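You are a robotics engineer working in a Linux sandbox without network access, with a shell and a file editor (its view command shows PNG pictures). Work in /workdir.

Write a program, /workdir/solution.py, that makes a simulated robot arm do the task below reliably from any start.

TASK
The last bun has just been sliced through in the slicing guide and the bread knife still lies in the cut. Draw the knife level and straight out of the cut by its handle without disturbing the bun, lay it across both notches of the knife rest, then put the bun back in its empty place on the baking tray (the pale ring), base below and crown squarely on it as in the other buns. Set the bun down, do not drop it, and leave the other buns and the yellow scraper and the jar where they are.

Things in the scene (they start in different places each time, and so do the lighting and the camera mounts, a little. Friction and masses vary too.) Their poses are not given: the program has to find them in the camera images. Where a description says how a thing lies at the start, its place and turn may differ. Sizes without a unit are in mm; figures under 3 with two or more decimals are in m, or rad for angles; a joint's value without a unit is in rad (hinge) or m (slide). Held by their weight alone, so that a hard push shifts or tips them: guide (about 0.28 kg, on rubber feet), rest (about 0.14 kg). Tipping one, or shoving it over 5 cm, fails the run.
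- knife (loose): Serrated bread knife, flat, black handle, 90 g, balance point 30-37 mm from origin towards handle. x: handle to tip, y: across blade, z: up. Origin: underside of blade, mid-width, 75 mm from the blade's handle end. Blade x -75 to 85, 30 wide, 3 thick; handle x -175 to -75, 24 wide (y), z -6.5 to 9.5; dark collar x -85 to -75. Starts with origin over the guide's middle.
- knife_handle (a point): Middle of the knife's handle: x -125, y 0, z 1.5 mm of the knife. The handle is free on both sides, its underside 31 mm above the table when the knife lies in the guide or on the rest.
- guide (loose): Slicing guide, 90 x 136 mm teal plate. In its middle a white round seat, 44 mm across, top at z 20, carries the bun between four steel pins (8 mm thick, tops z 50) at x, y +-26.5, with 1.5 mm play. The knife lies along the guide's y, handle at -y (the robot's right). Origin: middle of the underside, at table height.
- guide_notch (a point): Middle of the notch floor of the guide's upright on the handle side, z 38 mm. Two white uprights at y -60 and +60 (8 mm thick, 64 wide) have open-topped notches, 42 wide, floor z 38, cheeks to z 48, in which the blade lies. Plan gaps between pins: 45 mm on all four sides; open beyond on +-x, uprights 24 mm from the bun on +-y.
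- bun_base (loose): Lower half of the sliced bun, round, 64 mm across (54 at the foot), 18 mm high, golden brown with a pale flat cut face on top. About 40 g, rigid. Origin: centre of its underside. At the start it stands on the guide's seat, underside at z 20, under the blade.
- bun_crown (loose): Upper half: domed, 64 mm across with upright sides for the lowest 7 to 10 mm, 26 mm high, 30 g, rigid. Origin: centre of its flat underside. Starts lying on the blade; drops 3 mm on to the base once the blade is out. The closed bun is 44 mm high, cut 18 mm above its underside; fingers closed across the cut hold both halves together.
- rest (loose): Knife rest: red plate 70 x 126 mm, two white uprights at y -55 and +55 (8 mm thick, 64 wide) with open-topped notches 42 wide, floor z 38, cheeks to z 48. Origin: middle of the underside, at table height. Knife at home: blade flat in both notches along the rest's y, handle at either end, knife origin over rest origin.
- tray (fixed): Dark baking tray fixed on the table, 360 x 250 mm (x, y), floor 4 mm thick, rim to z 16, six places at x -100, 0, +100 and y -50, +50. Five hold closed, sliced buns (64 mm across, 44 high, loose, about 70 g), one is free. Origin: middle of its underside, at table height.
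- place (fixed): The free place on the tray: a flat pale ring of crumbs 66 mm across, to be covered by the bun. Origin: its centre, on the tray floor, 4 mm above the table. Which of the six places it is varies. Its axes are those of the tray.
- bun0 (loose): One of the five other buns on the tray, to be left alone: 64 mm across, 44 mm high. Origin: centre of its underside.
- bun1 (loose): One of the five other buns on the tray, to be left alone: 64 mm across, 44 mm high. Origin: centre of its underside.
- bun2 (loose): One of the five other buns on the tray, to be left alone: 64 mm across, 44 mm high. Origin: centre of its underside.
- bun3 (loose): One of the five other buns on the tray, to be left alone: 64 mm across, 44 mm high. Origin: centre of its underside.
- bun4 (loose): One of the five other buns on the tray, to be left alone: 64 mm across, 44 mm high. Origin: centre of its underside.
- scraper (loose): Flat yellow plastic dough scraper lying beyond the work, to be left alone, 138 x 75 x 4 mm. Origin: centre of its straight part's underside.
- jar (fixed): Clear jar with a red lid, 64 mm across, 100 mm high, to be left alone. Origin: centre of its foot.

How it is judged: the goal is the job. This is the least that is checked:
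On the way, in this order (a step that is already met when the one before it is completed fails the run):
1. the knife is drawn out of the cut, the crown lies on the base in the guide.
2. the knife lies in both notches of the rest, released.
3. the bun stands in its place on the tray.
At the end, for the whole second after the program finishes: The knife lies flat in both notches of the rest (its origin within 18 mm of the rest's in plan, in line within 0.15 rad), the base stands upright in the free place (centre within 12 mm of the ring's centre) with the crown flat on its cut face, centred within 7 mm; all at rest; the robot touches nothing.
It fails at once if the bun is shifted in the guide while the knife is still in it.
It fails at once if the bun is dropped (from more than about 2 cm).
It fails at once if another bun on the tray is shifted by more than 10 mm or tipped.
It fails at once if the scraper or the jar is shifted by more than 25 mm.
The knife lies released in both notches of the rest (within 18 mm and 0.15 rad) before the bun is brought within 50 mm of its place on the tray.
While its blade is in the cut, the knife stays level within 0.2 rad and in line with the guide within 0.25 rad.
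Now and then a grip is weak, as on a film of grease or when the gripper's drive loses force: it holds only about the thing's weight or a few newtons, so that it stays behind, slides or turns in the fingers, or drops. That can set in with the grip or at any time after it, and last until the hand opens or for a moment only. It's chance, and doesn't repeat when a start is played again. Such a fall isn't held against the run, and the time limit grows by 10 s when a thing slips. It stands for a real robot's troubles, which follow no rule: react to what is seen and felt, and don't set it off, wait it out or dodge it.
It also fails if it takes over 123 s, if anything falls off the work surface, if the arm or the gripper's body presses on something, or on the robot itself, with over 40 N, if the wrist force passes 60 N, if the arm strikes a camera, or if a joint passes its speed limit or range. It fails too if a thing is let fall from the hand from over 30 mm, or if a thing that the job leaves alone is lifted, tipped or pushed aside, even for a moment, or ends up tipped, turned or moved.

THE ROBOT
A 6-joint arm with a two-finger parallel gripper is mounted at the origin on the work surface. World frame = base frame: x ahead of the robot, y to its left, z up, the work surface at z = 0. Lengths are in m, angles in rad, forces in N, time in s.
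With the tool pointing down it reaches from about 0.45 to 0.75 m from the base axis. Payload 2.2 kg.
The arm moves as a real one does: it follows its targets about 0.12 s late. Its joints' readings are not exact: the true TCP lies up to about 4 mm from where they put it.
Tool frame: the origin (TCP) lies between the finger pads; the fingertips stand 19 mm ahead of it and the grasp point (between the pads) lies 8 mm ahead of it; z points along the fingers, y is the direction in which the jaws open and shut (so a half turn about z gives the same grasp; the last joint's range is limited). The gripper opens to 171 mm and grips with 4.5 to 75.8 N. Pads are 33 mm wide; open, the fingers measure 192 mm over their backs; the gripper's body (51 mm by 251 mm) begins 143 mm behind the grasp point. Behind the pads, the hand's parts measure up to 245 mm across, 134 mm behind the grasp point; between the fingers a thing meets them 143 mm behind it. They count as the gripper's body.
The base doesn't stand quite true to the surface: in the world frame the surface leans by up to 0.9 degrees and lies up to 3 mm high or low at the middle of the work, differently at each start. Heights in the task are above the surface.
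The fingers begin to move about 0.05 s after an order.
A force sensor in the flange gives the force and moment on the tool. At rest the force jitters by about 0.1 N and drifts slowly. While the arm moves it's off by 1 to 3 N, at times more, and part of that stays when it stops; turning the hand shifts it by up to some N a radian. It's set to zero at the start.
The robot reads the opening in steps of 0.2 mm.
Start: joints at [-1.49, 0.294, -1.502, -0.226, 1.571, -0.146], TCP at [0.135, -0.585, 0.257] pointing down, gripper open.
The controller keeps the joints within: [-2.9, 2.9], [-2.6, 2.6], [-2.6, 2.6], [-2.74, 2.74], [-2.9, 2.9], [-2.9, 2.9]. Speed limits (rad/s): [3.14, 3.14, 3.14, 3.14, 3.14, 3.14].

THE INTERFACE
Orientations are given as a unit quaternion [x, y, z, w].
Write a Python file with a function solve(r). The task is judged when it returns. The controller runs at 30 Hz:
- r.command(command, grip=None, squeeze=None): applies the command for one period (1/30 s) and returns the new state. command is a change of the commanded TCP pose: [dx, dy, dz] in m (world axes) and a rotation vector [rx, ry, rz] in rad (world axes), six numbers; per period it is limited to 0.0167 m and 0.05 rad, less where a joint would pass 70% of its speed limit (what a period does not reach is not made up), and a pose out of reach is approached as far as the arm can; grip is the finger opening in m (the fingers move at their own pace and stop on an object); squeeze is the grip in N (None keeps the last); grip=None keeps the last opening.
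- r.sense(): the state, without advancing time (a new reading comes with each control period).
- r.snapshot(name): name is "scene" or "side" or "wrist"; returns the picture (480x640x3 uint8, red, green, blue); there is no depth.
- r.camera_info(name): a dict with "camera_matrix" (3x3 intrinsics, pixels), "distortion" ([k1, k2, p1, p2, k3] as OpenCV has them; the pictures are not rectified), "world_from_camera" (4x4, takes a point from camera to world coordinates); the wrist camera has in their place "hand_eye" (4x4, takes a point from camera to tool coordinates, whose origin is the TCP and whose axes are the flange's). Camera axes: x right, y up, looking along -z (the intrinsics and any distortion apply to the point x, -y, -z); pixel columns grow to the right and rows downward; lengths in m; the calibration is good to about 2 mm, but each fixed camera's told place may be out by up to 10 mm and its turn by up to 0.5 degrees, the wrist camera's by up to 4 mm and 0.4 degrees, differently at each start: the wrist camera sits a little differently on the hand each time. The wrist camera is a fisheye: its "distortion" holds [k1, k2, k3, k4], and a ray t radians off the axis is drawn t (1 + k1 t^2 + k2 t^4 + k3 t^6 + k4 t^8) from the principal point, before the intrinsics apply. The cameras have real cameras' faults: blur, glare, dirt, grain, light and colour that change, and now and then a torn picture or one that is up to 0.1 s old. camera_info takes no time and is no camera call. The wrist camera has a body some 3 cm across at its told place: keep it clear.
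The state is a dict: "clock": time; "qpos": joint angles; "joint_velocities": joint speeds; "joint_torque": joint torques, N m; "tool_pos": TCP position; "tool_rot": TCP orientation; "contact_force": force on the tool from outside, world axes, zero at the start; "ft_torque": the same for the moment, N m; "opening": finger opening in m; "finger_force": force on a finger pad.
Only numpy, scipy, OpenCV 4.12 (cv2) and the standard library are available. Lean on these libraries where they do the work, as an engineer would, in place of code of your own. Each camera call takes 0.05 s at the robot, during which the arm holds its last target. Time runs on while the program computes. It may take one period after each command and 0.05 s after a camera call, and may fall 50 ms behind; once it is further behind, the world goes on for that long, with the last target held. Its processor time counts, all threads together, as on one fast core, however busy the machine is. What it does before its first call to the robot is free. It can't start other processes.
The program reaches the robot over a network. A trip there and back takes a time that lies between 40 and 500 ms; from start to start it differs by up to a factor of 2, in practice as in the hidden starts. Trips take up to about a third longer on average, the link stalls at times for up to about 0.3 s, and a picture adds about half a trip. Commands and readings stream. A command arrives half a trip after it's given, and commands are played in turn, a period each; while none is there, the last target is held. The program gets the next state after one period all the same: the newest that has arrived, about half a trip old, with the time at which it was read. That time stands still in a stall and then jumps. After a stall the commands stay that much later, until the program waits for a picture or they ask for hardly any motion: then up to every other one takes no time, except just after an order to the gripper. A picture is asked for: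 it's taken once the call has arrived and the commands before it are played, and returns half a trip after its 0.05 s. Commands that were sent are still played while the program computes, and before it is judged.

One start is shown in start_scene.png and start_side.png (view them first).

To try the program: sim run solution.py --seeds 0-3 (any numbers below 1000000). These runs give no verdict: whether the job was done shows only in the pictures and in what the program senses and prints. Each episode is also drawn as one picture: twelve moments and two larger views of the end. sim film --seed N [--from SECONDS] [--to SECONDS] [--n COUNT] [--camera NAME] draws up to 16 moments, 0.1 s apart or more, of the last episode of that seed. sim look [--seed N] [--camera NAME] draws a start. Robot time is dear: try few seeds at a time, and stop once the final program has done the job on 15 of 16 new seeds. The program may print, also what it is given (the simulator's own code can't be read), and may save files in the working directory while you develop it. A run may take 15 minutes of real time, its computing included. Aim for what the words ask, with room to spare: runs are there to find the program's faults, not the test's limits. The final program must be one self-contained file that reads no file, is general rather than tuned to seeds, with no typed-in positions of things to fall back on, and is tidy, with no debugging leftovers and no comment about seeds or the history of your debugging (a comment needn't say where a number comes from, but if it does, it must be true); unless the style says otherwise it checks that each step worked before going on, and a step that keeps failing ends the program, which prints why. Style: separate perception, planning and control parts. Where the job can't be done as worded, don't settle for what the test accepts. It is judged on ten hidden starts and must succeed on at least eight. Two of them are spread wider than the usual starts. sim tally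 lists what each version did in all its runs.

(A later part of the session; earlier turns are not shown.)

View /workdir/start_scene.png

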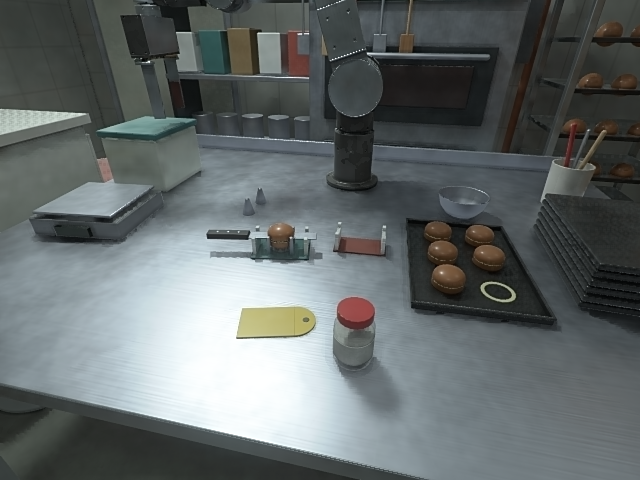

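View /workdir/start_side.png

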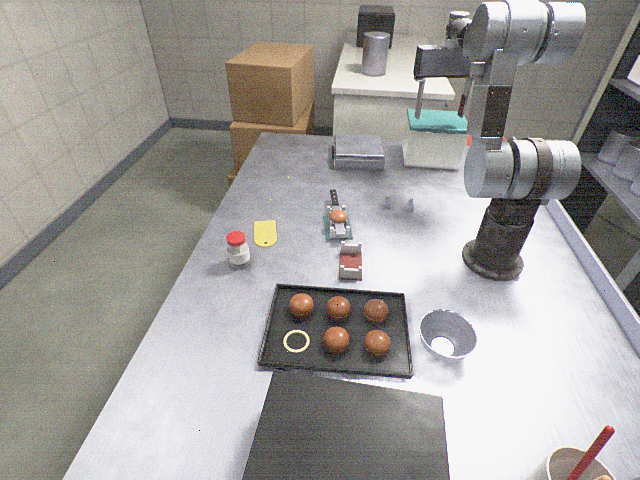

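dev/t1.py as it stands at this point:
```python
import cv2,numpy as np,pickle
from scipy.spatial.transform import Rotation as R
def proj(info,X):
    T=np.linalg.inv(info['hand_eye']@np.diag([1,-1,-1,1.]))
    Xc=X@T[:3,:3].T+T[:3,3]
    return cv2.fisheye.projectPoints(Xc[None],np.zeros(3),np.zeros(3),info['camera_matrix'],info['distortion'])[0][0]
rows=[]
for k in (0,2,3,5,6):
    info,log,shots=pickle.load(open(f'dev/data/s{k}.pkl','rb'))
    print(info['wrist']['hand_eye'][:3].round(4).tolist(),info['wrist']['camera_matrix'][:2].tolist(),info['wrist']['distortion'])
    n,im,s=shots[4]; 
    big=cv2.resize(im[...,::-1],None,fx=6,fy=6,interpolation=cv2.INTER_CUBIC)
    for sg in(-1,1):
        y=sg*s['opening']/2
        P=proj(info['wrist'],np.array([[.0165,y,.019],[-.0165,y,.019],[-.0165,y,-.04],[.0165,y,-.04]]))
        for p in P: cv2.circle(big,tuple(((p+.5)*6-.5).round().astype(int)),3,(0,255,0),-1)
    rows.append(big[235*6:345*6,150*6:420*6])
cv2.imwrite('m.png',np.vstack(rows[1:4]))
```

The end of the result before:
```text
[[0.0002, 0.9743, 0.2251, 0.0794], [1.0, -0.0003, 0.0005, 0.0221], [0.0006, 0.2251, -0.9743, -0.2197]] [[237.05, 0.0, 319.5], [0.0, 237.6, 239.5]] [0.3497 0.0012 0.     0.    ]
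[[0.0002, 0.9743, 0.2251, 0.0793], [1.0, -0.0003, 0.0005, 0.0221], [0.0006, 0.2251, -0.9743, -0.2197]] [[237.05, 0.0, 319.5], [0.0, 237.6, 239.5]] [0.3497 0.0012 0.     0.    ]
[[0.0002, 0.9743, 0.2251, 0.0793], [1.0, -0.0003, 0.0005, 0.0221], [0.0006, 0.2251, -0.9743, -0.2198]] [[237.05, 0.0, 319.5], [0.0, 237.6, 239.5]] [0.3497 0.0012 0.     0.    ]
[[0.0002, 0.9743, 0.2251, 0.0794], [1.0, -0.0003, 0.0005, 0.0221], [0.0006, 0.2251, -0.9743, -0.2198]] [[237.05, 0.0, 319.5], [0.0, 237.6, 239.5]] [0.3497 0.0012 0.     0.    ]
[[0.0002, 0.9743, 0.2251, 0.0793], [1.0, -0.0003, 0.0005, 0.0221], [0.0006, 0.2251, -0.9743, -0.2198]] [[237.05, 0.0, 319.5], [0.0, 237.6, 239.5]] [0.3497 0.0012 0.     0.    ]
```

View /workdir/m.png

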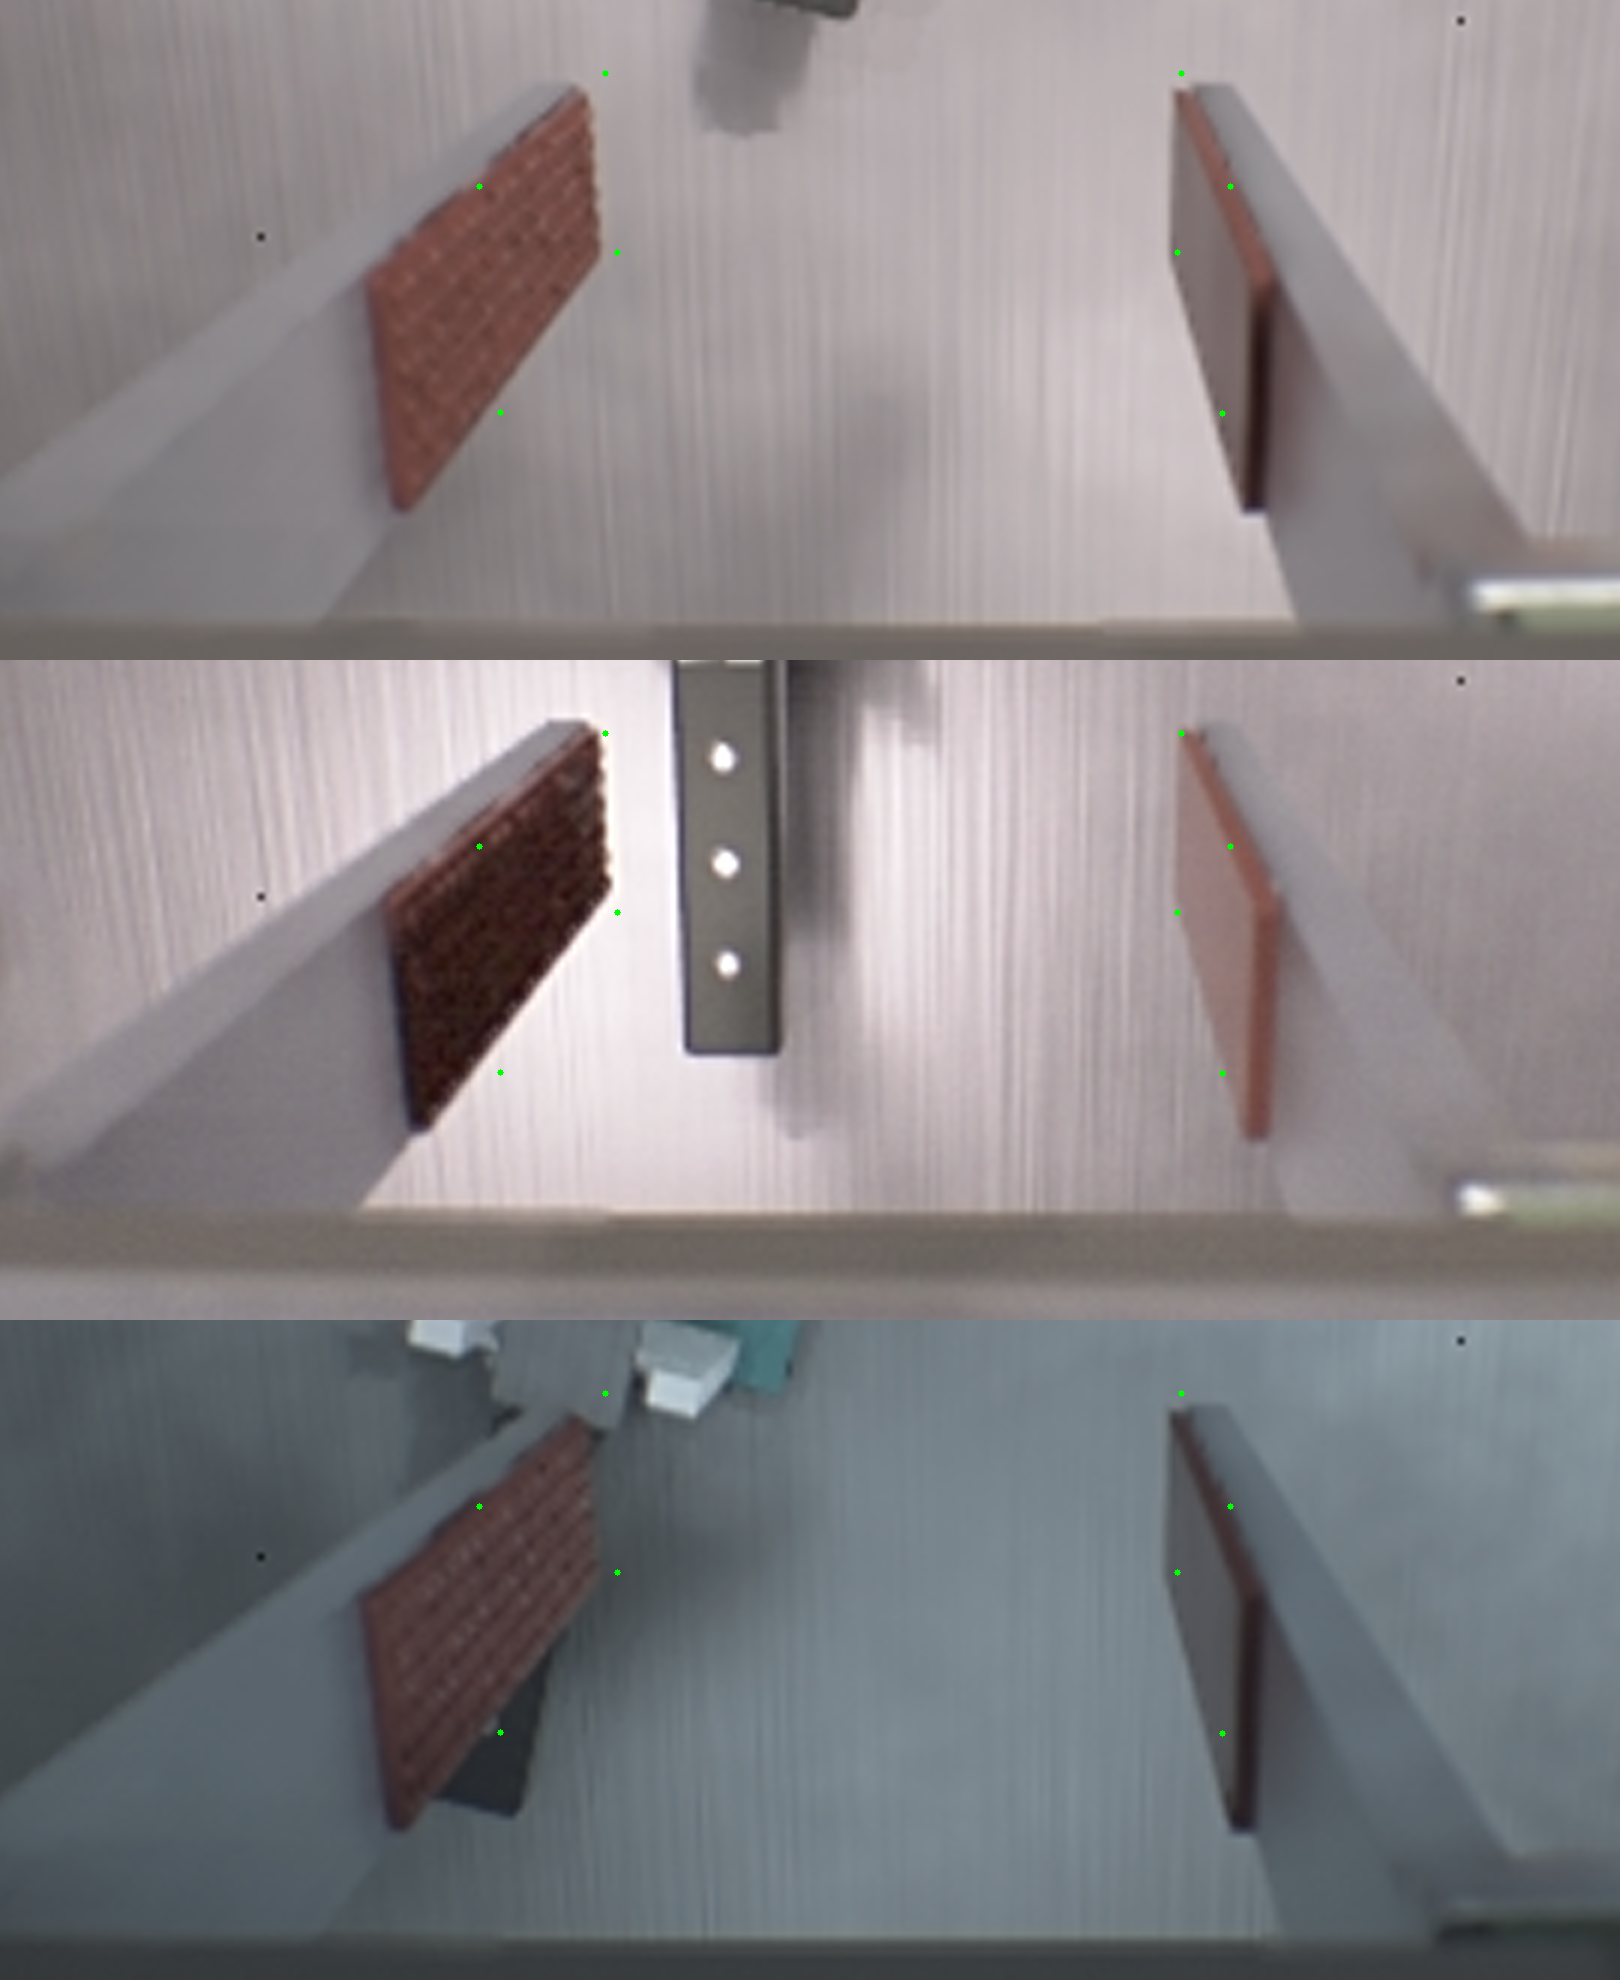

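```bash
cd /workdir; cat > dev/p1_head.py <<'E'
"""Draw the knife out of the sliced bun, lay it on its rest, put the bun back on the tray.

Parts, in this order: geometry and models, perception, planning, control, the job.
Lengths are in m and angles in rad, except that model tables are written in mm.
"""
import itertools

import cv2
import numpy as np
from scipy.spatial import ConvexHull
from scipy.spatial.transform import Rotation

cv2.setNumThreads(1)
MM = 1e-3


class Failure(Exception):
    """A step that cannot be completed; the message says why."""


# ======================================================================================
# Geometry and models
# ======================================================================================

def frame(x=0.0, y=0.0, z=0.0, roll=0.0, pitch=0.0, yaw=0.0):
    """4x4 pose: a shift, and turns about z, then the new y, then the new x."""
    T = np.eye(4)
    T[:3, :3] = Rotation.from_euler("xyz", [roll, pitch, yaw]).as_matrix()
    T[:3, 3] = x, y, z
    return T


def coordinates(T):
    """The six numbers from which frame() builds T."""
    return np.r_[T[:3, 3], Rotation.from_matrix(T[:3, :3]).as_euler("xyz")]


def apply(T, points):
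    return np.asarray(points) @ T[:3, :3].T + T[:3, 3]


def wrap(angle):
    return (angle + np.pi) % (2 * np.pi) - np.pi


inv = np.linalg.inv
FLIP = np.diag([1.0, -1.0, -1.0, 1.0])

# How the inside of an outline differs from its outside, as weights on red, green, blue.
CUES = {"red": (1, -.5, -.5), "teal": (-1, .5, .5), "crust": (.8, 0, -.8),
        "dark": (-.33, -.33, -.33), "light": (.33, .33, .33), "any": (0, 0, 0)}


class Part:
    """A convex piece of a model. Parts without a cue only hide what is behind them."""

    def __init__(self, points_mm, cue=None, solid=True):
        self.points = np.array(points_mm, float) * MM
        self.cue = cue
        self.planes = None
        if solid:
            self.planes = np.unique(ConvexHull(self.points).equations.round(7), axis=0)


def box(xs, ys, zs, cue=None):
    return Part(list(itertools.product(xs, ys, zs)), cue)


def turned(profile, cue=None, x=0.0, y=0.0, sides=32):
    """A part turned about z from (radius, height) pairs; one pair gives a flat disc."""
    angles = np.arange(sides) * 2 * np.pi / sides
    points = [(x + r * np.cos(a), y + r * np.sin(a), z) for r, z in profile for a in angles]
    return Part(points, cue, solid=len(profile) > 1)


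def uprights(distance, foot):
    parts = []
    for y in (-distance, distance):
        ys = (y - 4, y + 4)
        parts += [box((-32, 32), ys, (foot, 38), "any"),
                  box((-32, -21), ys, (foot, 48), "any"), box((21, 32), ys, (foot, 48), "any")]
    return parts


CROWN_PROFILE = [(32, 0), (32, 8), (30.3, 13.5), (26, 18.5), (19, 22.5), (10, 25.2), (1, 26)]
BASE_PROFILE = [(27, 0), (31, 6), (32, 12), (32, 18)]

GUIDE = ([box((-45, 45), (-68, 68), (2, 8), "teal"), turned([(22, 8), (22, 20)], sides=16)]
         + uprights(60, 8)
         + [turned([(4, 8), (4, 50)], "any", x, y, 8)
            for x in (-26.5, 26.5) for y in (-26.5, 26.5)])
REST = [box((-35, 35), (-63, 63), (0, 6), "red")] + uprights(55, 6)
KNIFE = ([box((-175, -75), (-12, 12), (-6.5, 9.5), "dark"),
          box((-75, 85), (-15, 15), (0, 3), "any")]
         + [turned([(3, 10)], "light", x, sides=8) for x in (-150, -125, -100)])
CROWN = [turned(CROWN_PROFILE, "crust")]
BASE = [turned(BASE_PROFILE, "crust")]
BUN = [turned(BASE_PROFILE + [(r, z + 18) for r, z in CROWN_PROFILE[1:]], "crust")]
RING = [turned([(33, 0)], "light"), turned([(25, 0)], "dark")]
JAR = [turned([(32, 0), (32, 100)], sides=12)]

NOTCH_Z = 38 * MM       # notch floors of guide and rest, and the cut, above the table
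SEAT_Z = 20 * MM
TRAY_Z = 4 * MM
BASE_HEIGHT = 18 * MM
FINGERTIP = 19 * MM     # ahead of the TCP
PAD = dict(back=-70, thick=2.5, tip=19, w0=16.5, w1=16.5)


def hand_parts(opening):
    """Pads, fingers and gripper body in the tool frame."""
    parts = [box((-27, 27), (-126, 126), (-215, -133))]
    for side in (-1, 1):
        inner = side * opening / 2 / MM
        outer = inner + side * PAD['thick']
        parts.append(Part([(s * w, y, z) for s in (-1, 1) for y in (inner, outer) for w, z in ((PAD['w0'], PAD['tip']), (PAD['w1'], PAD['back']))], "any"))
        parts.append(Part([(x, outer + side * y, z) for x in (-18, 18)
                           for y, z in ((0.3, 20), (9, 20), (0.3, -135), (24, -135))]))
    return parts


E
cat > dev/p2_perc.py <<'E'
# ======================================================================================
# Perception
# ======================================================================================

class Unknown:
    """A pose that is being estimated, with a Gaussian prior; a spread of 0 holds a value."""

    def __init__(self, q, spread):
        self.reset(q, spread)

    def reset(self, q, spread):
        self.mean = np.array(q, float)
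        self.spread = np.array(spread, float)
        self.set(self.mean)

    def set(self, q):
        self.q = np.array(q, float)
        self.T = frame(*self.q)


class Body(Unknown):
    """A thing with a model. Its pose is in the table's frame, or the tool's when held."""

    def __init__(self, parts, q, spread, held=False):
        super().__init__(q, spread)
        self.parts = parts
        self.held = held


LYING = (.05, .05, 0.7 * MM, 0, 0, 1.0)     # spreads of a thing that lies on something level
ROUND = (.05, .05, 0.7 * MM, 0, 0, 0)


class View:
    """One picture, white-balanced, with the lens and the pose it was taken from."""

    def __init__(self, picture, info, tool=None, opening=None):
        self.K, self.distortion = np.array(info["camera_matrix"]), np.array(info["distortion"])
        self.tool = tool
        if tool is None:
            self.told = np.array(info["world_from_camera"]) @ FLIP
        else:
            self.told = np.array(info["hand_eye"]) @ FLIP
            self.hand = Body(hand_parts(opening), np.zeros(6), np.zeros(6), held=True)
            self.jitter = Unknown(np.zeros(6), [0.3 * MM] * 3 + [0.001] * 3)
        image = cv2.medianBlur(picture, 3).astype(np.float32)
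        sample = image[8:330:6, 8::6].reshape(-1, 3) + 1
        sample = sample[(sample.max(1) < 245) & (sample.min(1) > 25)]
        tint = np.ones(3)
        if len(sample) > 100:
            tint = np.median(sample / sample.mean(1, keepdims=True), axis=0)
        balanced = picture.astype(np.float32) / tint.astype(np.float32)
        self.image = cv2.GaussianBlur(np.minimum(balanced, 255 / float(tint.max())), (0, 0), 0.7)
        self._classes = None

    def project(self, points):
        """Pixels of points given in the camera's frame (x right, y down, z ahead)."""
        x, y = (points[..., :2] / np.maximum(points[..., 2:], 1e-3)).T
        r2 = x * x + y * y
        if self.tool is None:
            k1, k2, p1, p2, k3 = self.distortion
            r2 = np.minimum(r2, 1.5)
            gain = 1 + r2 * (k1 + r2 * (k2 + r2 * k3))
            x, y = (x * gain + 2 * p1 * x * y + p2 * (r2 + 2 * x * x),
                    y * gain + 2 * p2 * x * y + p1 * (r2 + 2 * y * y))
        else:
            r = np.sqrt(r2) + 1e-9
            t = np.arctan(r)
            gain = t * np.polyval(np.r_[self.distortion[3::-1], 1], t * t) / r
            x, y = x * gain, y * gain
        return np.stack([x * self.K[0, 0] + self.K[0, 2], y * self.K[1, 1] + self.K[1, 2]]).T

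    def classes(self):
        """Maps, from 0 to 1, of how well each pixel matches each of the scene's colours."""
        if self._classes is None:
            smooth = cv2.GaussianBlur(self.image, (0, 0), 1.0)
            hue, saturation, value = cv2.split(cv2.cvtColor(smooth, cv2.COLOR_RGB2HSV))
            chroma = saturation * value / (value + 25)

            def hue_band(centre, half, least, full):
                off = np.abs((hue - centre + 180) % 360 - 180)
                return (np.clip((half - off) / 6 + .5, 0, 1)
                        * np.clip((chroma - least) / (full - least), 0, 1))

            grey = np.log(smooth.mean(2) + 12)
            around = cv2.blur(grey, (41, 41))
            self._classes = {
                "red": hue_band(-4, 19, .08, .2), "crust": hue_band(26, 14, .15, .3),
                "yellow": hue_band(56, 12, .2, .35), "teal": hue_band(176, 30, .06, .18),
                "dark": np.clip((around - grey) / .45, 0, 1) * np.clip(2 - chroma / .15, 0, 1),
                "pale": np.clip((grey - cv2.blur(grey, (15, 15))) / .15, 0, 1)}
        return self._classes


def blocked(origin, points, planes, reach):
    """Whether each line from origin towards points meets a convex part before 'reach' of its length."""
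    start = planes[:, :3] @ origin + planes[:, 3]
    rate = (points - origin) @ planes[:, :3].T
    cross = -start / np.where(np.abs(rate) < 1e-12, 1e-12, rate)
    enter = np.where(rate < 0, cross, 0).max(1)
    leave = np.where(rate >= 0, cross, 9).min(1)
    return (enter < leave) & (enter < reach)


def silhouette(points, spacing):
    """Samples on the outline of a convex cloud in the camera's frame, and their directions."""
    flat = (points[:, :2] / np.maximum(points[:, 2:], 1e-3)).astype(np.float32)
    corners = points[cv2.convexHull(flat * 500, returnPoints=False).ravel()]
    sides = np.roll(corners, -1, 0) - corners
    rays = corners / np.linalg.norm(corners, axis=1, keepdims=True)
    lengths = np.linalg.norm(np.roll(rays, -1, 0) - rays, axis=1) + 1e-9
    ends = np.cumsum(lengths)
    count = max(int(ends[-1] / spacing), 6)
    along = (np.arange(count) + .5) * ends[-1] / count
    index = np.searchsorted(ends, along)
    share = 1 - (ends[index] - along) / lengths[index]
    direction = sides[index] / np.linalg.norm(sides[index], axis=1, keepdims=True)
    return corners[index] + share[:, None] * sides[index], direction


class Outline:
    """The visible outline samples of one body in one view, and the edges found near them."""

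    def __init__(self, scene, view, body, others):
        self.view, self.body = view, body
        T = scene.camera_from(view, body)
        rows = []
        for k, part in enumerate(body.parts):
            if part.cue:
                points, along = silhouette(apply(T, part.points), 2.5 / view.K[0, 0])
                rows.append((points, along, np.full(len(points), k)))
        points, along, owner = (np.concatenate(column) for column in zip(*rows))
        outward = np.cross(along, points)
        outward *= (np.linalg.norm(points, axis=1) / np.linalg.norm(outward, axis=1))[:, None]
        beside = points + outward * 1.5 / view.K[0, 0]
        cues = np.array([body.parts[k].cue for k in owner])
        pixels = view.project(points)
        keep = (points[:, 2] > .05) & np.all((pixels > 6) & (pixels < (633, 473)), axis=1)
        for other in others:
            back = inv(scene.camera_from(view, other))
            on, off, eye = apply(back, points), apply(back, beside), back[:3, 3]
            for k, part in enumerate(other.parts):
                if part.planes is None or not keep.any():
                    continue
                test = np.flatnonzero(keep & ((owner != k) | (other is not body)))
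                alike = (cues[test] == part.cue) & ((other is body) | (part.cue == "crust"))
                keep[test[blocked(eye, on[test], part.planes, .995)
                          | blocked(eye, off[test], part.planes, np.where(alike, 9, .97))]] = False
        back = inv(T)
        self.points, self.beside = apply(back, points[keep]), apply(back, beside[keep])
        self.cues, self.owner = cues[keep], owner[keep]
        self.cue_weights = np.array([CUES[c] for c in self.cues], np.float32).reshape(-1, 3)

    def measure(self, T, reach):
        """Look across the outline, up to 'reach' pixels each way, for the likeliest edge."""
        self.seen_from = apply(T, self.points)
        self.pixels = self.view.project(self.seen_from)
        normal = self.view.project(apply(T, self.beside)) - self.pixels
        self.normal = normal / np.linalg.norm(normal, axis=1, keepdims=True)
        steps = np.arange(-reach - 1.5, reach + 1.6, .5)
        line = self.pixels[:, None] + steps[:, None] * self.normal[:, None]
        sideways = self.normal[:, None, ::-1] * (1, -1)
        profile = sum(cv2.remap(self.view.image, (line + s * sideways).astype(np.float32), None,
                                cv2.INTER_LINEAR) for s in (-1.2, 0, 1.2)) / 3
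        drop, steps = profile[:, :-4] - profile[:, 4:], steps[2:-2]
        strength = np.where((self.cues == "any")[:, None], np.sqrt((drop ** 2).mean(2)),
                            np.einsum("nsc,nc->ns", drop, self.cue_weights))
        mid, left, right = strength[:, 1:-1], strength[:, :-2], strength[:, 2:]
        peaks = np.where((mid >= left) & (mid > right), np.maximum(mid, 0), 0)
        best = np.argmax(peaks * np.exp(-(steps[1:-1] / reach) ** 2), axis=1)
        at = np.arange(len(best)), best
        bend = np.minimum(left[at] + right[at] - 2 * mid[at], -1e-6)
        self.offset = steps[1:-1][best] + np.clip(.25 * (left[at] - right[at]) / bend, -.5, .5)
        self.weight = peaks[at] ** 2 / (peaks[at] ** 2 + 9.0 ** 2)

    def slopes(self):
        """Outward motion in pixels of each sample per metre of motion in the camera's frame."""
        return np.stack([((self.view.project(self.seen_from + step) - self.pixels)
                          * self.normal).sum(1) / 1e-5 for step in np.eye(3) * 1e-5], axis=1)

    def support(self, cue=None):
        """The share of the outline that lies on an edge of the right kind."""
        chosen = self.cues != "any" if cue is None else self.cues == cue
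        if chosen.sum() < 6:
            return 0.0
        return float((self.weight * (np.abs(self.offset) < 1.3))[chosen].mean())


class Scene:
    """What is known of the table, the things on it and the wrist camera's true mounting."""

    GRID = 4 * MM
    CORNER = np.array([0.2, -0.6])      # the searched area covers all that the arm can reach
    CELLS = (190, 310)

    def __init__(self):
        self.mount = Unknown(np.zeros(6), [2.3 * MM] * 3 + [0.004] * 3)
        self.lean = Unknown(np.zeros(6), [0, 0, 0, 0.004, 0.004, 0.004])    # of the tool
        self.level = Unknown(np.zeros(6), [0, 0, 3 * MM, 0.008, 0.008, 0])  # of the table
        self.middle = frame(0.6)
        self.things = {}

    @property
    def table(self):
        """World from table frame; the two agree in plan."""
        return self.middle @ self.level.T @ inv(self.middle)

    def true_tool(self, tool):
        T = tool.copy()
        T[:3, :3] = self.lean.T[:3, :3] @ tool[:3, :3]
        return T

    def camera_from_table(self, view):
        if view.tool is None:
            return inv(view.told) @ self.table
        camera = self.true_tool(view.tool) @ view.jitter.T @ view.told @ self.mount.T
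        return inv(camera) @ self.table

    def camera_from(self, view, body):
        if body.held:
            return inv(view.told @ self.mount.T) @ body.T
        return self.camera_from_table(view) @ body.T

    # ---- coarse search: colour patterns in top views ---------------------------------

    def top_view(self, view, colour, height):
        """A colour map laid on the level 'height' above the table, and where it is seen."""
        cells = np.stack(np.meshgrid(*map(np.arange, self.CELLS), indexing="ij"), -1)
        plan = cells.reshape(-1, 2) * self.GRID + self.CORNER
        points = apply(self.camera_from_table(view), np.c_[plan, np.full(len(plan), height)])
        pixels = view.project(points).reshape(*self.CELLS, 2).astype(np.float32)
        free = np.ones((480, 640), np.float32)
        if view.tool is not None:
            T = self.camera_from(view, view.hand)
            for part in view.hand.parts:
                corners = view.project(silhouette(apply(T, part.points), .05)[0])
                cv2.fillPoly(free, [np.clip(corners, -3000, 3000).astype(np.int32)], 0)
            free = cv2.erode(free, np.ones((7, 7), np.uint8))
            free[340:] = 0
        return cv2.remap(view.classes()[colour] * free, pixels, None, cv2.INTER_LINEAR)

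    def search(self, views, pattern, yaws, near=None):
        """(x, y, yaw) and score of the best match of a pattern of (colour, height, stencil).

        A stencil maps x, y in mm of the thing's frame to +1 where the colour should be and -1
        where it should not. Fixed cameras only vote; the wrist views settle the place.
        """
        u, v = np.meshgrid(*[np.arange(-24, 25) * self.GRID / MM] * 2, indexing="ij")
        kernels = []
        for yaw in yaws:
            x, y = u * np.cos(yaw) + v * np.sin(yaw), v * np.cos(yaw) - u * np.sin(yaw)
            masks = [stencil(x, y) for _, _, stencil in pattern]
            kernels.append([((m > 0) / (m > 0).sum() - (m < 0) / (m < 0).sum()).astype(np.float32)
                            for m in masks])

        def match(group):
            layers = [sum(self.top_view(view, colour, z) for view in group)
                      for colour, z, _ in pattern]
            return np.array([sum(cv2.filter2D(layer, -1, k, borderType=cv2.BORDER_CONSTANT)
                                 for layer, k in zip(layers, row)) / len(row) for row in kernels])

        scores = match([view for view in views if view.tool is not None])
        total = scores.max(0)
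        for view in views:
            if view.tool is None:
                total = total + .6 * cv2.dilate(match([view]).max(0), np.ones((9, 9), np.uint8))
        if near is not None:
            cells = np.stack(np.indices(self.CELLS), -1) * self.GRID + self.CORNER
            total = np.where(near(cells), total, -9)
        i, j = np.unravel_index(np.argmax(total), total.shape)
        k = np.argmax(scores[:, i, j])
        x, y = self.CORNER + self.GRID * np.array([i, j])
        return (x, y, yaws[k]), float(scores[k, i, j])

    # ---- fine fit: model outlines on picture edges -----------------------------------

    def outlines(self, views, bodies):
        found = []
        for view in views:
            others = list(dict.fromkeys([*self.things.values(), *bodies, view.hand]))
            for body in bodies:
                if body is view.hand or body not in [v.hand for v in views]:
                    found.append(Outline(self, view, body, others))
        return [outline for outline in found if len(outline.points) >= 6]

    def fit(self, views, bodies, reaches=(8, 5, 3, 2), calibrate=False):
        """Move bodies (and the calibration) until their outlines lie on the pictures' edges."""
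        unknowns = list(bodies)
        if calibrate:
            unknowns += [self.mount, self.lean, self.level] + [view.jitter for view in views]
            bodies = list(bodies) + [view.hand for view in views]
        free = [(u, i) for u in unknowns for i in range(6) if u.spread[i] > 0]
        for stage, reach in enumerate(reaches):
            if stage % 2 == 0:
                outlines = self.outlines(views, bodies)
            for _ in range(2):
                self._improve(outlines, free, reach)
        for outline in outlines:
            outline.measure(self.camera_from(outline.view, outline.body), 3)
        return outlines

    def _improve(self, outlines, free, reach):
        """One robust Gauss-Newton step."""
        poses = [self.camera_from(o.view, o.body) for o in outlines]
        changes = [{} for _ in outlines]
        for column, (unknown, i) in enumerate(free):
            q = unknown.q
            unknown.set(q + 1e-6 * np.eye(6)[i])
            for o, T, change in zip(outlines, poses, changes):
                if unknown in (o.body, o.view.jitter, self.mount, self.lean, self.level):
                    change[column] = (self.camera_from(o.view, o.body) - T)[:3] / 1e-6
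            unknown.set(q)
        H = np.diag([u.spread[i] ** -2 for u, i in free])
        b = H @ np.array([u.mean[i] - u.q[i] for u, i in free])
        for o, T, change in zip(outlines, poses, changes):
            o.measure(T, reach)
            if not change:
                continue
            columns = list(change)
            J = np.einsum("na,kab,nb->nk", o.slopes(), np.array(list(change.values())),
                          np.c_[o.points, np.ones(len(o.points))], optimize=True)
            w = o.weight / (1 + (o.offset / (.3 * reach)) ** 2) ** 2 * .4
            for cue in set(o.cues):
                # Blur and glare grow or shrink a whole outline: that part is eliminated.
                Jc, wc, rc = (a[o.cues == cue] for a in (J, w, o.offset))
                pull, firm = wc @ Jc, wc.sum() + 4
                H[np.ix_(columns, columns)] += (Jc.T * wc) @ Jc - np.outer(pull, pull) / firm
                b[columns] += (Jc.T * wc) @ rc - pull * (wc @ rc) / firm
        for (unknown, i), step in zip(free, np.linalg.solve(H, b)):
            unknown.set(unknown.q + step * np.eye(6)[i])


def patch(half_x, half_y, rim, x0=0, y0=0):
    """Stencil of a rectangle with a rim of another colour."""
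    def stencil(x, y):
        outside = np.maximum(abs(x - x0) - half_x, abs(y - y0) - half_y)
        return np.where(outside <= 0, 1, np.where((outside > 3) & (outside < rim), -1, 0))
    return stencil


def disc(radius, rim, hole=0):
    """Stencil of a disc or a ring."""
    def stencil(x, y):
        r = np.hypot(x, y)
        return np.where((r >= hole) & (r <= radius), 1,
                        np.where((r < hole - 3) | ((r > radius + 3) & (r < radius + rim)), -1, 0))
    return stencil


def plate_around_bun(x, y):
    return np.where((np.hypot(x, y) < 36) | ((abs(x) < 18) & (abs(y) < 70)), 0, patch(45, 68, 20)(x, y))


GUIDE_PATTERN = [("teal", 8 * MM, plate_around_bun), ("crust", 52 * MM, disc(30, 20))]
REST_PATTERN = [("red", 6 * MM, patch(35, 51, 24))]
HANDLE_PATTERN = patch(50, 11, 16)
RING_PATTERN = [("pale", TRAY_Z, disc(33, 12, 25))]
LID_PATTERN = [("red", 98 * MM, disc(28, 18))]
SCRAPER_PATTERN = [("yellow", 4 * MM, patch(37, 66, 16))]
E
cat > dev/viz.py <<'E'
import cv2,numpy as np
def draw(outlines,view,k=3,crop=None):
    im=cv2.resize(np.clip(view.image,0,255).astype(np.uint8)[...,::-1],None,fx=k,fy=k,interpolation=cv2.INTER_CUBIC)
    for o in outlines:
        if o.view is view:
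            for p,n,f,w in zip(o.pixels,o.normal,o.offset,o.weight):
                a=tuple((((p+.5)*k-.5)*16).round().astype(int)); 
                cv2.circle(im,a,14,(0,255,0) if abs(f)<1.3 and w>.3 else (0,0,255),-1,cv2.LINE_AA,4)
    return im
E
cat > dev/t2.py <<'E'
import pickle,time,sys
exec(open('dev/p1_head.py').read()+open('dev/p2_perc.py').read()); exec(open('dev/viz.py').read())
np.set_printoptions(precision=4,suppress=True,linewidth=200)
def toolT(s):
    T=np.eye(4);T[:3,:3]=Rotation.from_quat(s['tool_rot']).as_matrix();T[:3,3]=s['tool_pos'];return T
def load(k):
    info,log,shots=pickle.load(open(f'dev/data/s{k}.pkl','rb'))
    return [View(im,info[n],toolT(s),s['opening']) if n=='wrist' else View(im,info[n]) for n,im,s in shots]
def run(k,verbose=True):
    t=time.process_time()
    V=load(k); S=Scene(); W=[v for v in V if v.tool is not None]
    C=V[:2]+[V[3],V[5]]
    if k==0: C=V[:2]+[V[6],V[9]];W=[V[3],V[5],V[6],V[9]]
    yaws=np.arange(-np.pi/2,np.pi/2,.13)
    g,sg=S.search(C,GUIDE_PATTERN,yaws); r,sr=S.search(C,REST_PATTERN,yaws); p,sp=S.search(C,RING_PATTERN,[0])
    h,sh=S.search(C[2:],[('dark',.044,HANDLE_PATTERN)],np.arange(0,np.pi,.1),near=lambda c:(abs(np.linalg.norm(c-g[:2],axis=-1)-.125)<.015))
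    j,sj=S.search(C,LID_PATTERN,[0]); c,sc=S.search(C,SCRAPER_PATTERN,yaws)
    if verbose: print(k,np.array([[*g,sg],[*h,sh],[*r,sr],[*p,sp],[*j,sj],[*c,sc]]),time.process_time()-t)
    yaw=np.arctan2(g[1]-h[1],g[0]-h[0])
    S.things=dict(guide=Body(GUIDE,[g[0],g[1],0,0,0,yaw-np.pi/2],LYING),knife=Body(KNIFE,[g[0],g[1],NOTCH_Z,0,0,yaw],LYING),
      crown=Body(CROWN,[g[0],g[1],.041,0,0,0],ROUND),base=Body(BASE,[g[0],g[1],.02,0,0,0],np.zeros(6)),rest=Body(REST,[r[0],r[1],0,0,0,r[2]],LYING),ring=Body(RING,[p[0],p[1],.004,0,0,0],ROUND),jar=Body(JAR,[j[0],j[1],0,0,0,0],np.zeros(6)))
    B=[S.things[n] for n in('guide','knife','crown','rest','ring')]
    t=time.process_time()
    O=S.fit(W,B,calibrate=True,reaches=(8,6,4,3,2,2))
    if verbose:
      print('t',time.process_time()-t,'mount',S.mount.q*1000,'lean',S.lean.q[3:]*1000,'level',S.level.q[2:5]*1000)
      for n,b in S.things.items(): print(' ',n,b.q,[round(o.support(),2) for o in O if o.body is b])
      print('  jit',np.array([v.jitter.q for v in W])*1000)
    return S,W,O
if __name__=='__main__':
  for k in range(7):
    S,W,O=run(k)
    cv2.imwrite(f'dev/o{k}.png',np.vstack([np.hstack([draw(O,v)[:1030,300:1600] for v in W[i:i+2]]) for i in (0,2)]))
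E
python3 dev/t2.py
```

```text
0 [[ 0.436   0.     -0.0108  0.5831]
 [ 0.436  -0.128   1.6     0.4896]
 [ 0.696  -0.032  -0.0108  0.9897]
 [ 0.424   0.24    0.      0.8835]
 [ 0.764   0.088   0.      0.9106]
 [ 0.796  -0.144  -0.2708  0.2913]] 14.012452904
t 1.842095935999998 mount [ 2.5389 -1.7963 -1.7184  2.6335  4.6089  0.1545] lean [ 0.6986 -0.9748  1.3174] level [ 0.7409 -2.0786  5.9962]
  guide [0.4364 0.0016 0.     0.     0.     0.0067] [0.1, 0.37]
  knife [0.4355 0.0017 0.038  0.     0.     1.5825] [0.94, 0.97, 0.7]
  crown [0.438  0.0005 0.041  0.     0.     0.    ] [0.78, 0.59]
  base [0.436 0.    0.02  0.    0.    0.   ] []
  rest [ 0.6997 -0.0273 -0.      0.      0.      0.0119] [0.79, 0.84, 0.82]
  ring [0.4296 0.2437 0.004  0.     0.     0.    ] [0.99, 0.99]
  jar [0.764 0.088 0.    0.    0.    0.   ] []
  jit [[ 0.0337  0.0449  0.0063 -0.0956  0.0567  0.0208]
 [-0.0223 -0.0032 -0.0206  0.0733  0.0428 -0.0785]
 [ 0.0316  0.047   0.0087 -0.0697  0.018  -0.0294]
 [-0.0017  0.02    0.0139 -0.0516 -0.0044  0.0027]]
1 [[ 0.448   0.072   0.6392  0.4143]
 [ 0.532  -0.028   2.3     0.3695]
 [ 0.672   0.012  -0.2708  0.9624]
 [ 0.508   0.408   0.     -0.0142]
 [ 0.8     0.032   0.      0.9482]
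 [ 0.764  -0.088  -0.4008  0.1636]] 12.676663771000001
t 2.329020684000003 mount [-1.3285 -3.1777  0.4733  1.5951  4.9918  1.5081] lean [-0.7939  0.7314  1.5653] level [1.8072 2.3952 2.1117]
  guide [ 0.4501  0.0738 -0.      0.      0.      0.7095] [0.15, 0.61, 0.34, 0.6]
  knife [0.4499 0.0742 0.0381 0.     0.     2.2795] [0.55, 0.82, 0.47, 0.0]
  crown [0.4485 0.0739 0.041  0.     0.     0.    ] [0.52, 0.69]
  base [0.448 0.072 0.02  0.    0.    0.   ] []
  rest [ 0.6708  0.0118  0.      0.      0.     -0.224 ] [0.64, 0.83, 0.78]
  ring [0.5203 0.3948 0.0041 0.     0.     0.    ] [0.97, 0.48]
  jar [0.8   0.032 0.    0.    0.    0.   ] []
  jit [[-0.0454  0.0202  0.0381 -0.2013 -0.1677 -0.0876]
 [ 0.0431  0.0034 -0.0186 -0.0264  0.1362  0.0229]
 [-0.0294  0.0151 -0.0088 -0.0472 -0.     -0.0182]
 [ 0.0069  0.0263  0.0074 -0.0486  0.0154 -0.015 ]]
2 [[ 0.568  -0.036  -0.2708  0.8159]
 [ 0.532  -0.16    1.4     0.5306]
 [ 0.692  -0.056  -0.0108  0.9844]
 [ 0.512   0.268   0.      0.8918]
 [ 0.764   0.08    0.      1.3696]
 [ 0.796  -0.132  -0.4008  0.9408]] 12.450804315999996
t 2.243005916999998 mount [ 0.1897 -0.2013 -1.5911  0.6999  3.6044  0.4657] lean [0.4727 0.5868 0.9707] level [ 0.5045  0.0419 -3.0106]
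  guide [ 0.5682 -0.0373 -0.0002  0.      0.     -0.2469] [0.54, 0.69, 0.74, 0.83]
  knife [ 0.568  -0.0366  0.0378  0.      0.      1.3228] [0.79, 0.81, 0.86]
  crown [ 0.5682 -0.0365  0.041   0.      0.      0.    ] [0.86, 0.92, 0.74]
  base [ 0.568 -0.036  0.02   0.     0.     0.   ] []
  rest [ 0.6947 -0.0531  0.0003  0.      0.      0.0018] [0.54, 0.69, 0.78]
  ring [0.5143 0.2696 0.0041 0.     0.     0.    ] [0.99, 0.99]
  jar [0.764 0.08  0.    0.    0.    0.   ] []
  jit [[-0.0216  0.0298  0.0199 -0.1358 -0.0865 -0.1435]
 [ 0.1541  0.0628 -0.0156 -0.1113  0.327  -0.0305]
 [-0.1083 -0.0479  0.0072  0.0825 -0.1013  0.0217]
 [-0.016   0.0065 -0.0065 -0.0211 -0.0604  0.0912]]
3 [[ 0.508  -0.128  -0.0108  0.7111]
 [ 0.516  -0.244   1.3     0.6357]
 [ 0.552   0.068  -0.0108  1.4161]
 [ 0.332   0.264   0.      0.8501]
 [ 0.816   0.112   0.      1.7798]
 [ 0.764  -0.084  -0.4008  0.8104]] 12.475349295999997
t 2.4136119039999997 mount [-0.7218  1.5399 -0.9912 -1.9504  1.6153 -1.8886] lean [1.0911 0.2356 1.8902] level [-1.7519  4.6345  0.0997]
  guide [ 0.5072 -0.1294 -0.0001  0.      0.     -0.0228] [0.63, 0.72, 0.66]
  knife [ 0.5108 -0.1287  0.038   0.      0.      1.6319] [0.47, 0.45, 0.43]
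  crown [ 0.5074 -0.1292  0.041   0.      0.      0.    ] [0.94, 0.96, 0.93]
  base [ 0.508 -0.128  0.02   0.     0.     0.   ] []
  rest [ 0.5522  0.0622  0.      0.      0.     -0.1221] [0.54, 0.77, 0.55, 0.89]
  ring [0.3319 0.2602 0.004  0.     0.     0.    ] [0.99]
  jar [0.816 0.112 0.    0.    0.    0.   ] []
  jit [[-0.0432 -0.0113 -0.0115  0.0062 -0.1099 -0.0053]
 [ 0.0482  0.0326  0.012  -0.0674  0.1051 -0.0944]
 [-0.0593 -0.0135 -0.0274  0.0283 -0.019  -0.0054]
 [ 0.0001  0.024   0.0094 -0.0559 -0.0242 -0.0132]]
4 [[ 0.612   0.008  -0.0108  0.7978]
 [ 0.604  -0.116   1.5     0.6396]
 [ 0.388  -0.192   0.1192  0.5505]
 [ 0.532   0.372   0.      0.8826]
 [ 0.804   0.092   0.      1.6151]
 [ 0.732  -0.044   0.1192  0.9333]] 12.266690718000007
t 2.31044176799999 mount [-0.5189 -0.5715 -1.6391  1.5056  2.5159  1.6211] lean [-0.9095 -0.3747  1.3056] level [3.1925 3.081  2.858 ]
  guide [ 0.6114  0.0101  0.0001  0.      0.     -0.0768] [0.57, 0.64, 0.68, 0.58]
  knife [0.6112 0.0099 0.038  0.     0.     1.498 ] [0.79, 0.95, 0.93]
  crown [0.6117 0.0103 0.041  0.     0.     0.    ] [0.91, 0.9, 0.89]
  base [0.612 0.008 0.02  0.    0.    0.   ] []
  rest [ 0.3872 -0.1924 -0.      0.      0.      0.1351] [0.69, 0.24, 0.43]
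  ring [0.5334 0.3726 0.0041 0.     0.     0.    ] [0.99, 0.99]
  jar [0.804 0.092 0.    0.    0.    0.   ] []
  jit [[-0.0105  0.0221  0.0178 -0.1537 -0.0031 -0.0735]
 [ 0.1245  0.0192 -0.0119 -0.077   0.2892 -0.0438]
 [-0.1185 -0.027   0.0244  0.0741 -0.2038  0.0275]
 [ 0.0161  0.0182  0.0017 -0.0237  0.0115  0.0076]]
5 [[ 0.488  -0.156  -0.2708  0.7429]
 [ 0.456  -0.264   1.3     0.455 ]
 [ 0.688  -0.008  -0.0108  0.8607]
 [ 0.532   0.328   0.      0.9015]
 [ 0.828   0.04    0.      0.627 ]
 [ 0.856  -0.216  -0.1408  0.3188]] 12.612704230999995
t 2.253276853999992 mount [ 1.3105 -0.7175 -1.3882  1.3714  0.7626  0.9114] lean [-0.3046  0.3103 -0.0634] level [ 2.1297  6.7754 -1.7457]
  guide [ 0.4879 -0.154  -0.      0.      0.     -0.2657] [0.6, 0.59, 0.5]
  knife [ 0.4869 -0.1552  0.038   0.      0.      1.3012] [0.0, 0.94, 0.0]
  crown [ 0.4883 -0.1538  0.041   0.      0.      0.    ] [0.94, 0.86, 0.91]
  base [ 0.488 -0.156  0.02   0.     0.     0.   ] []
  rest [ 0.6916 -0.008   0.0001  0.      0.     -0.103 ] [0.68, 0.6, 0.47]
  ring [0.5337 0.3282 0.0041 0.     0.     0.    ] [0.99, 0.99]
  jar [0.828 0.04  0.    0.    0.    0.   ] []
  jit [[ 0.0154 -0.0029  0.009  -0.0709  0.0214  0.114 ]
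 [ 0.1485  0.0037 -0.0033 -0.0225  0.2972 -0.0689]
 [-0.1574 -0.0158  0.0106  0.0598 -0.2391 -0.0367]
 [ 0.006  -0.0034  0.0051  0.0034 -0.0061 -0.0049]]
6 [[ 0.584  -0.152  -0.2708  0.7343]
 [ 0.456  -0.16    0.      0.5162]
 [ 0.46   -0.124  -0.1408  0.8816]
 [ 0.428   0.296   0.      0.8778]
 [ 0.752   0.048   0.      0.9013]
 [ 0.772  -0.132  -0.5308  0.9259]] 12.15381484999999
t 2.0929573049999988 mount [ 2.0673 -0.994  -3.0836  0.9506 -0.0354 -2.9334] lean [ 2.2938 -0.6482  2.1731] level [1.35   1.1756 0.9647]
  guide [ 0.5852 -0.1497 -0.      0.      0.     -1.4942] [0.02, 0.06, 0.02]
  knife [ 0.5834 -0.1512  0.038   0.      0.      0.0932] [0.14, 0.14, 0.2]
  crown [ 0.5854 -0.1497  0.041   0.      0.      0.    ] [0.95, 0.92, 0.92]
  base [ 0.584 -0.152  0.02   0.     0.     0.   ] []
  rest [ 0.4608 -0.122   0.      0.      0.     -0.114 ] [0.83, 0.82, 0.84]
  ring [0.4301 0.2971 0.004  0.     0.     0.    ] [0.99, 0.99]
  jar [0.752 0.048 0.    0.    0.    0.   ] []
  jit [[ 0.014  -0.0164 -0.0051  0.1005  0.0255 -0.0886]
 [ 0.1267  0.0129  0.0005 -0.0096  0.2297  0.0624]
 [-0.143  -0.0553 -0.0007  0.0679 -0.1517 -0.1552]
 [-0.0003  0.0281  0.0188 -0.0731 -0.0348  0.0452]]
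```

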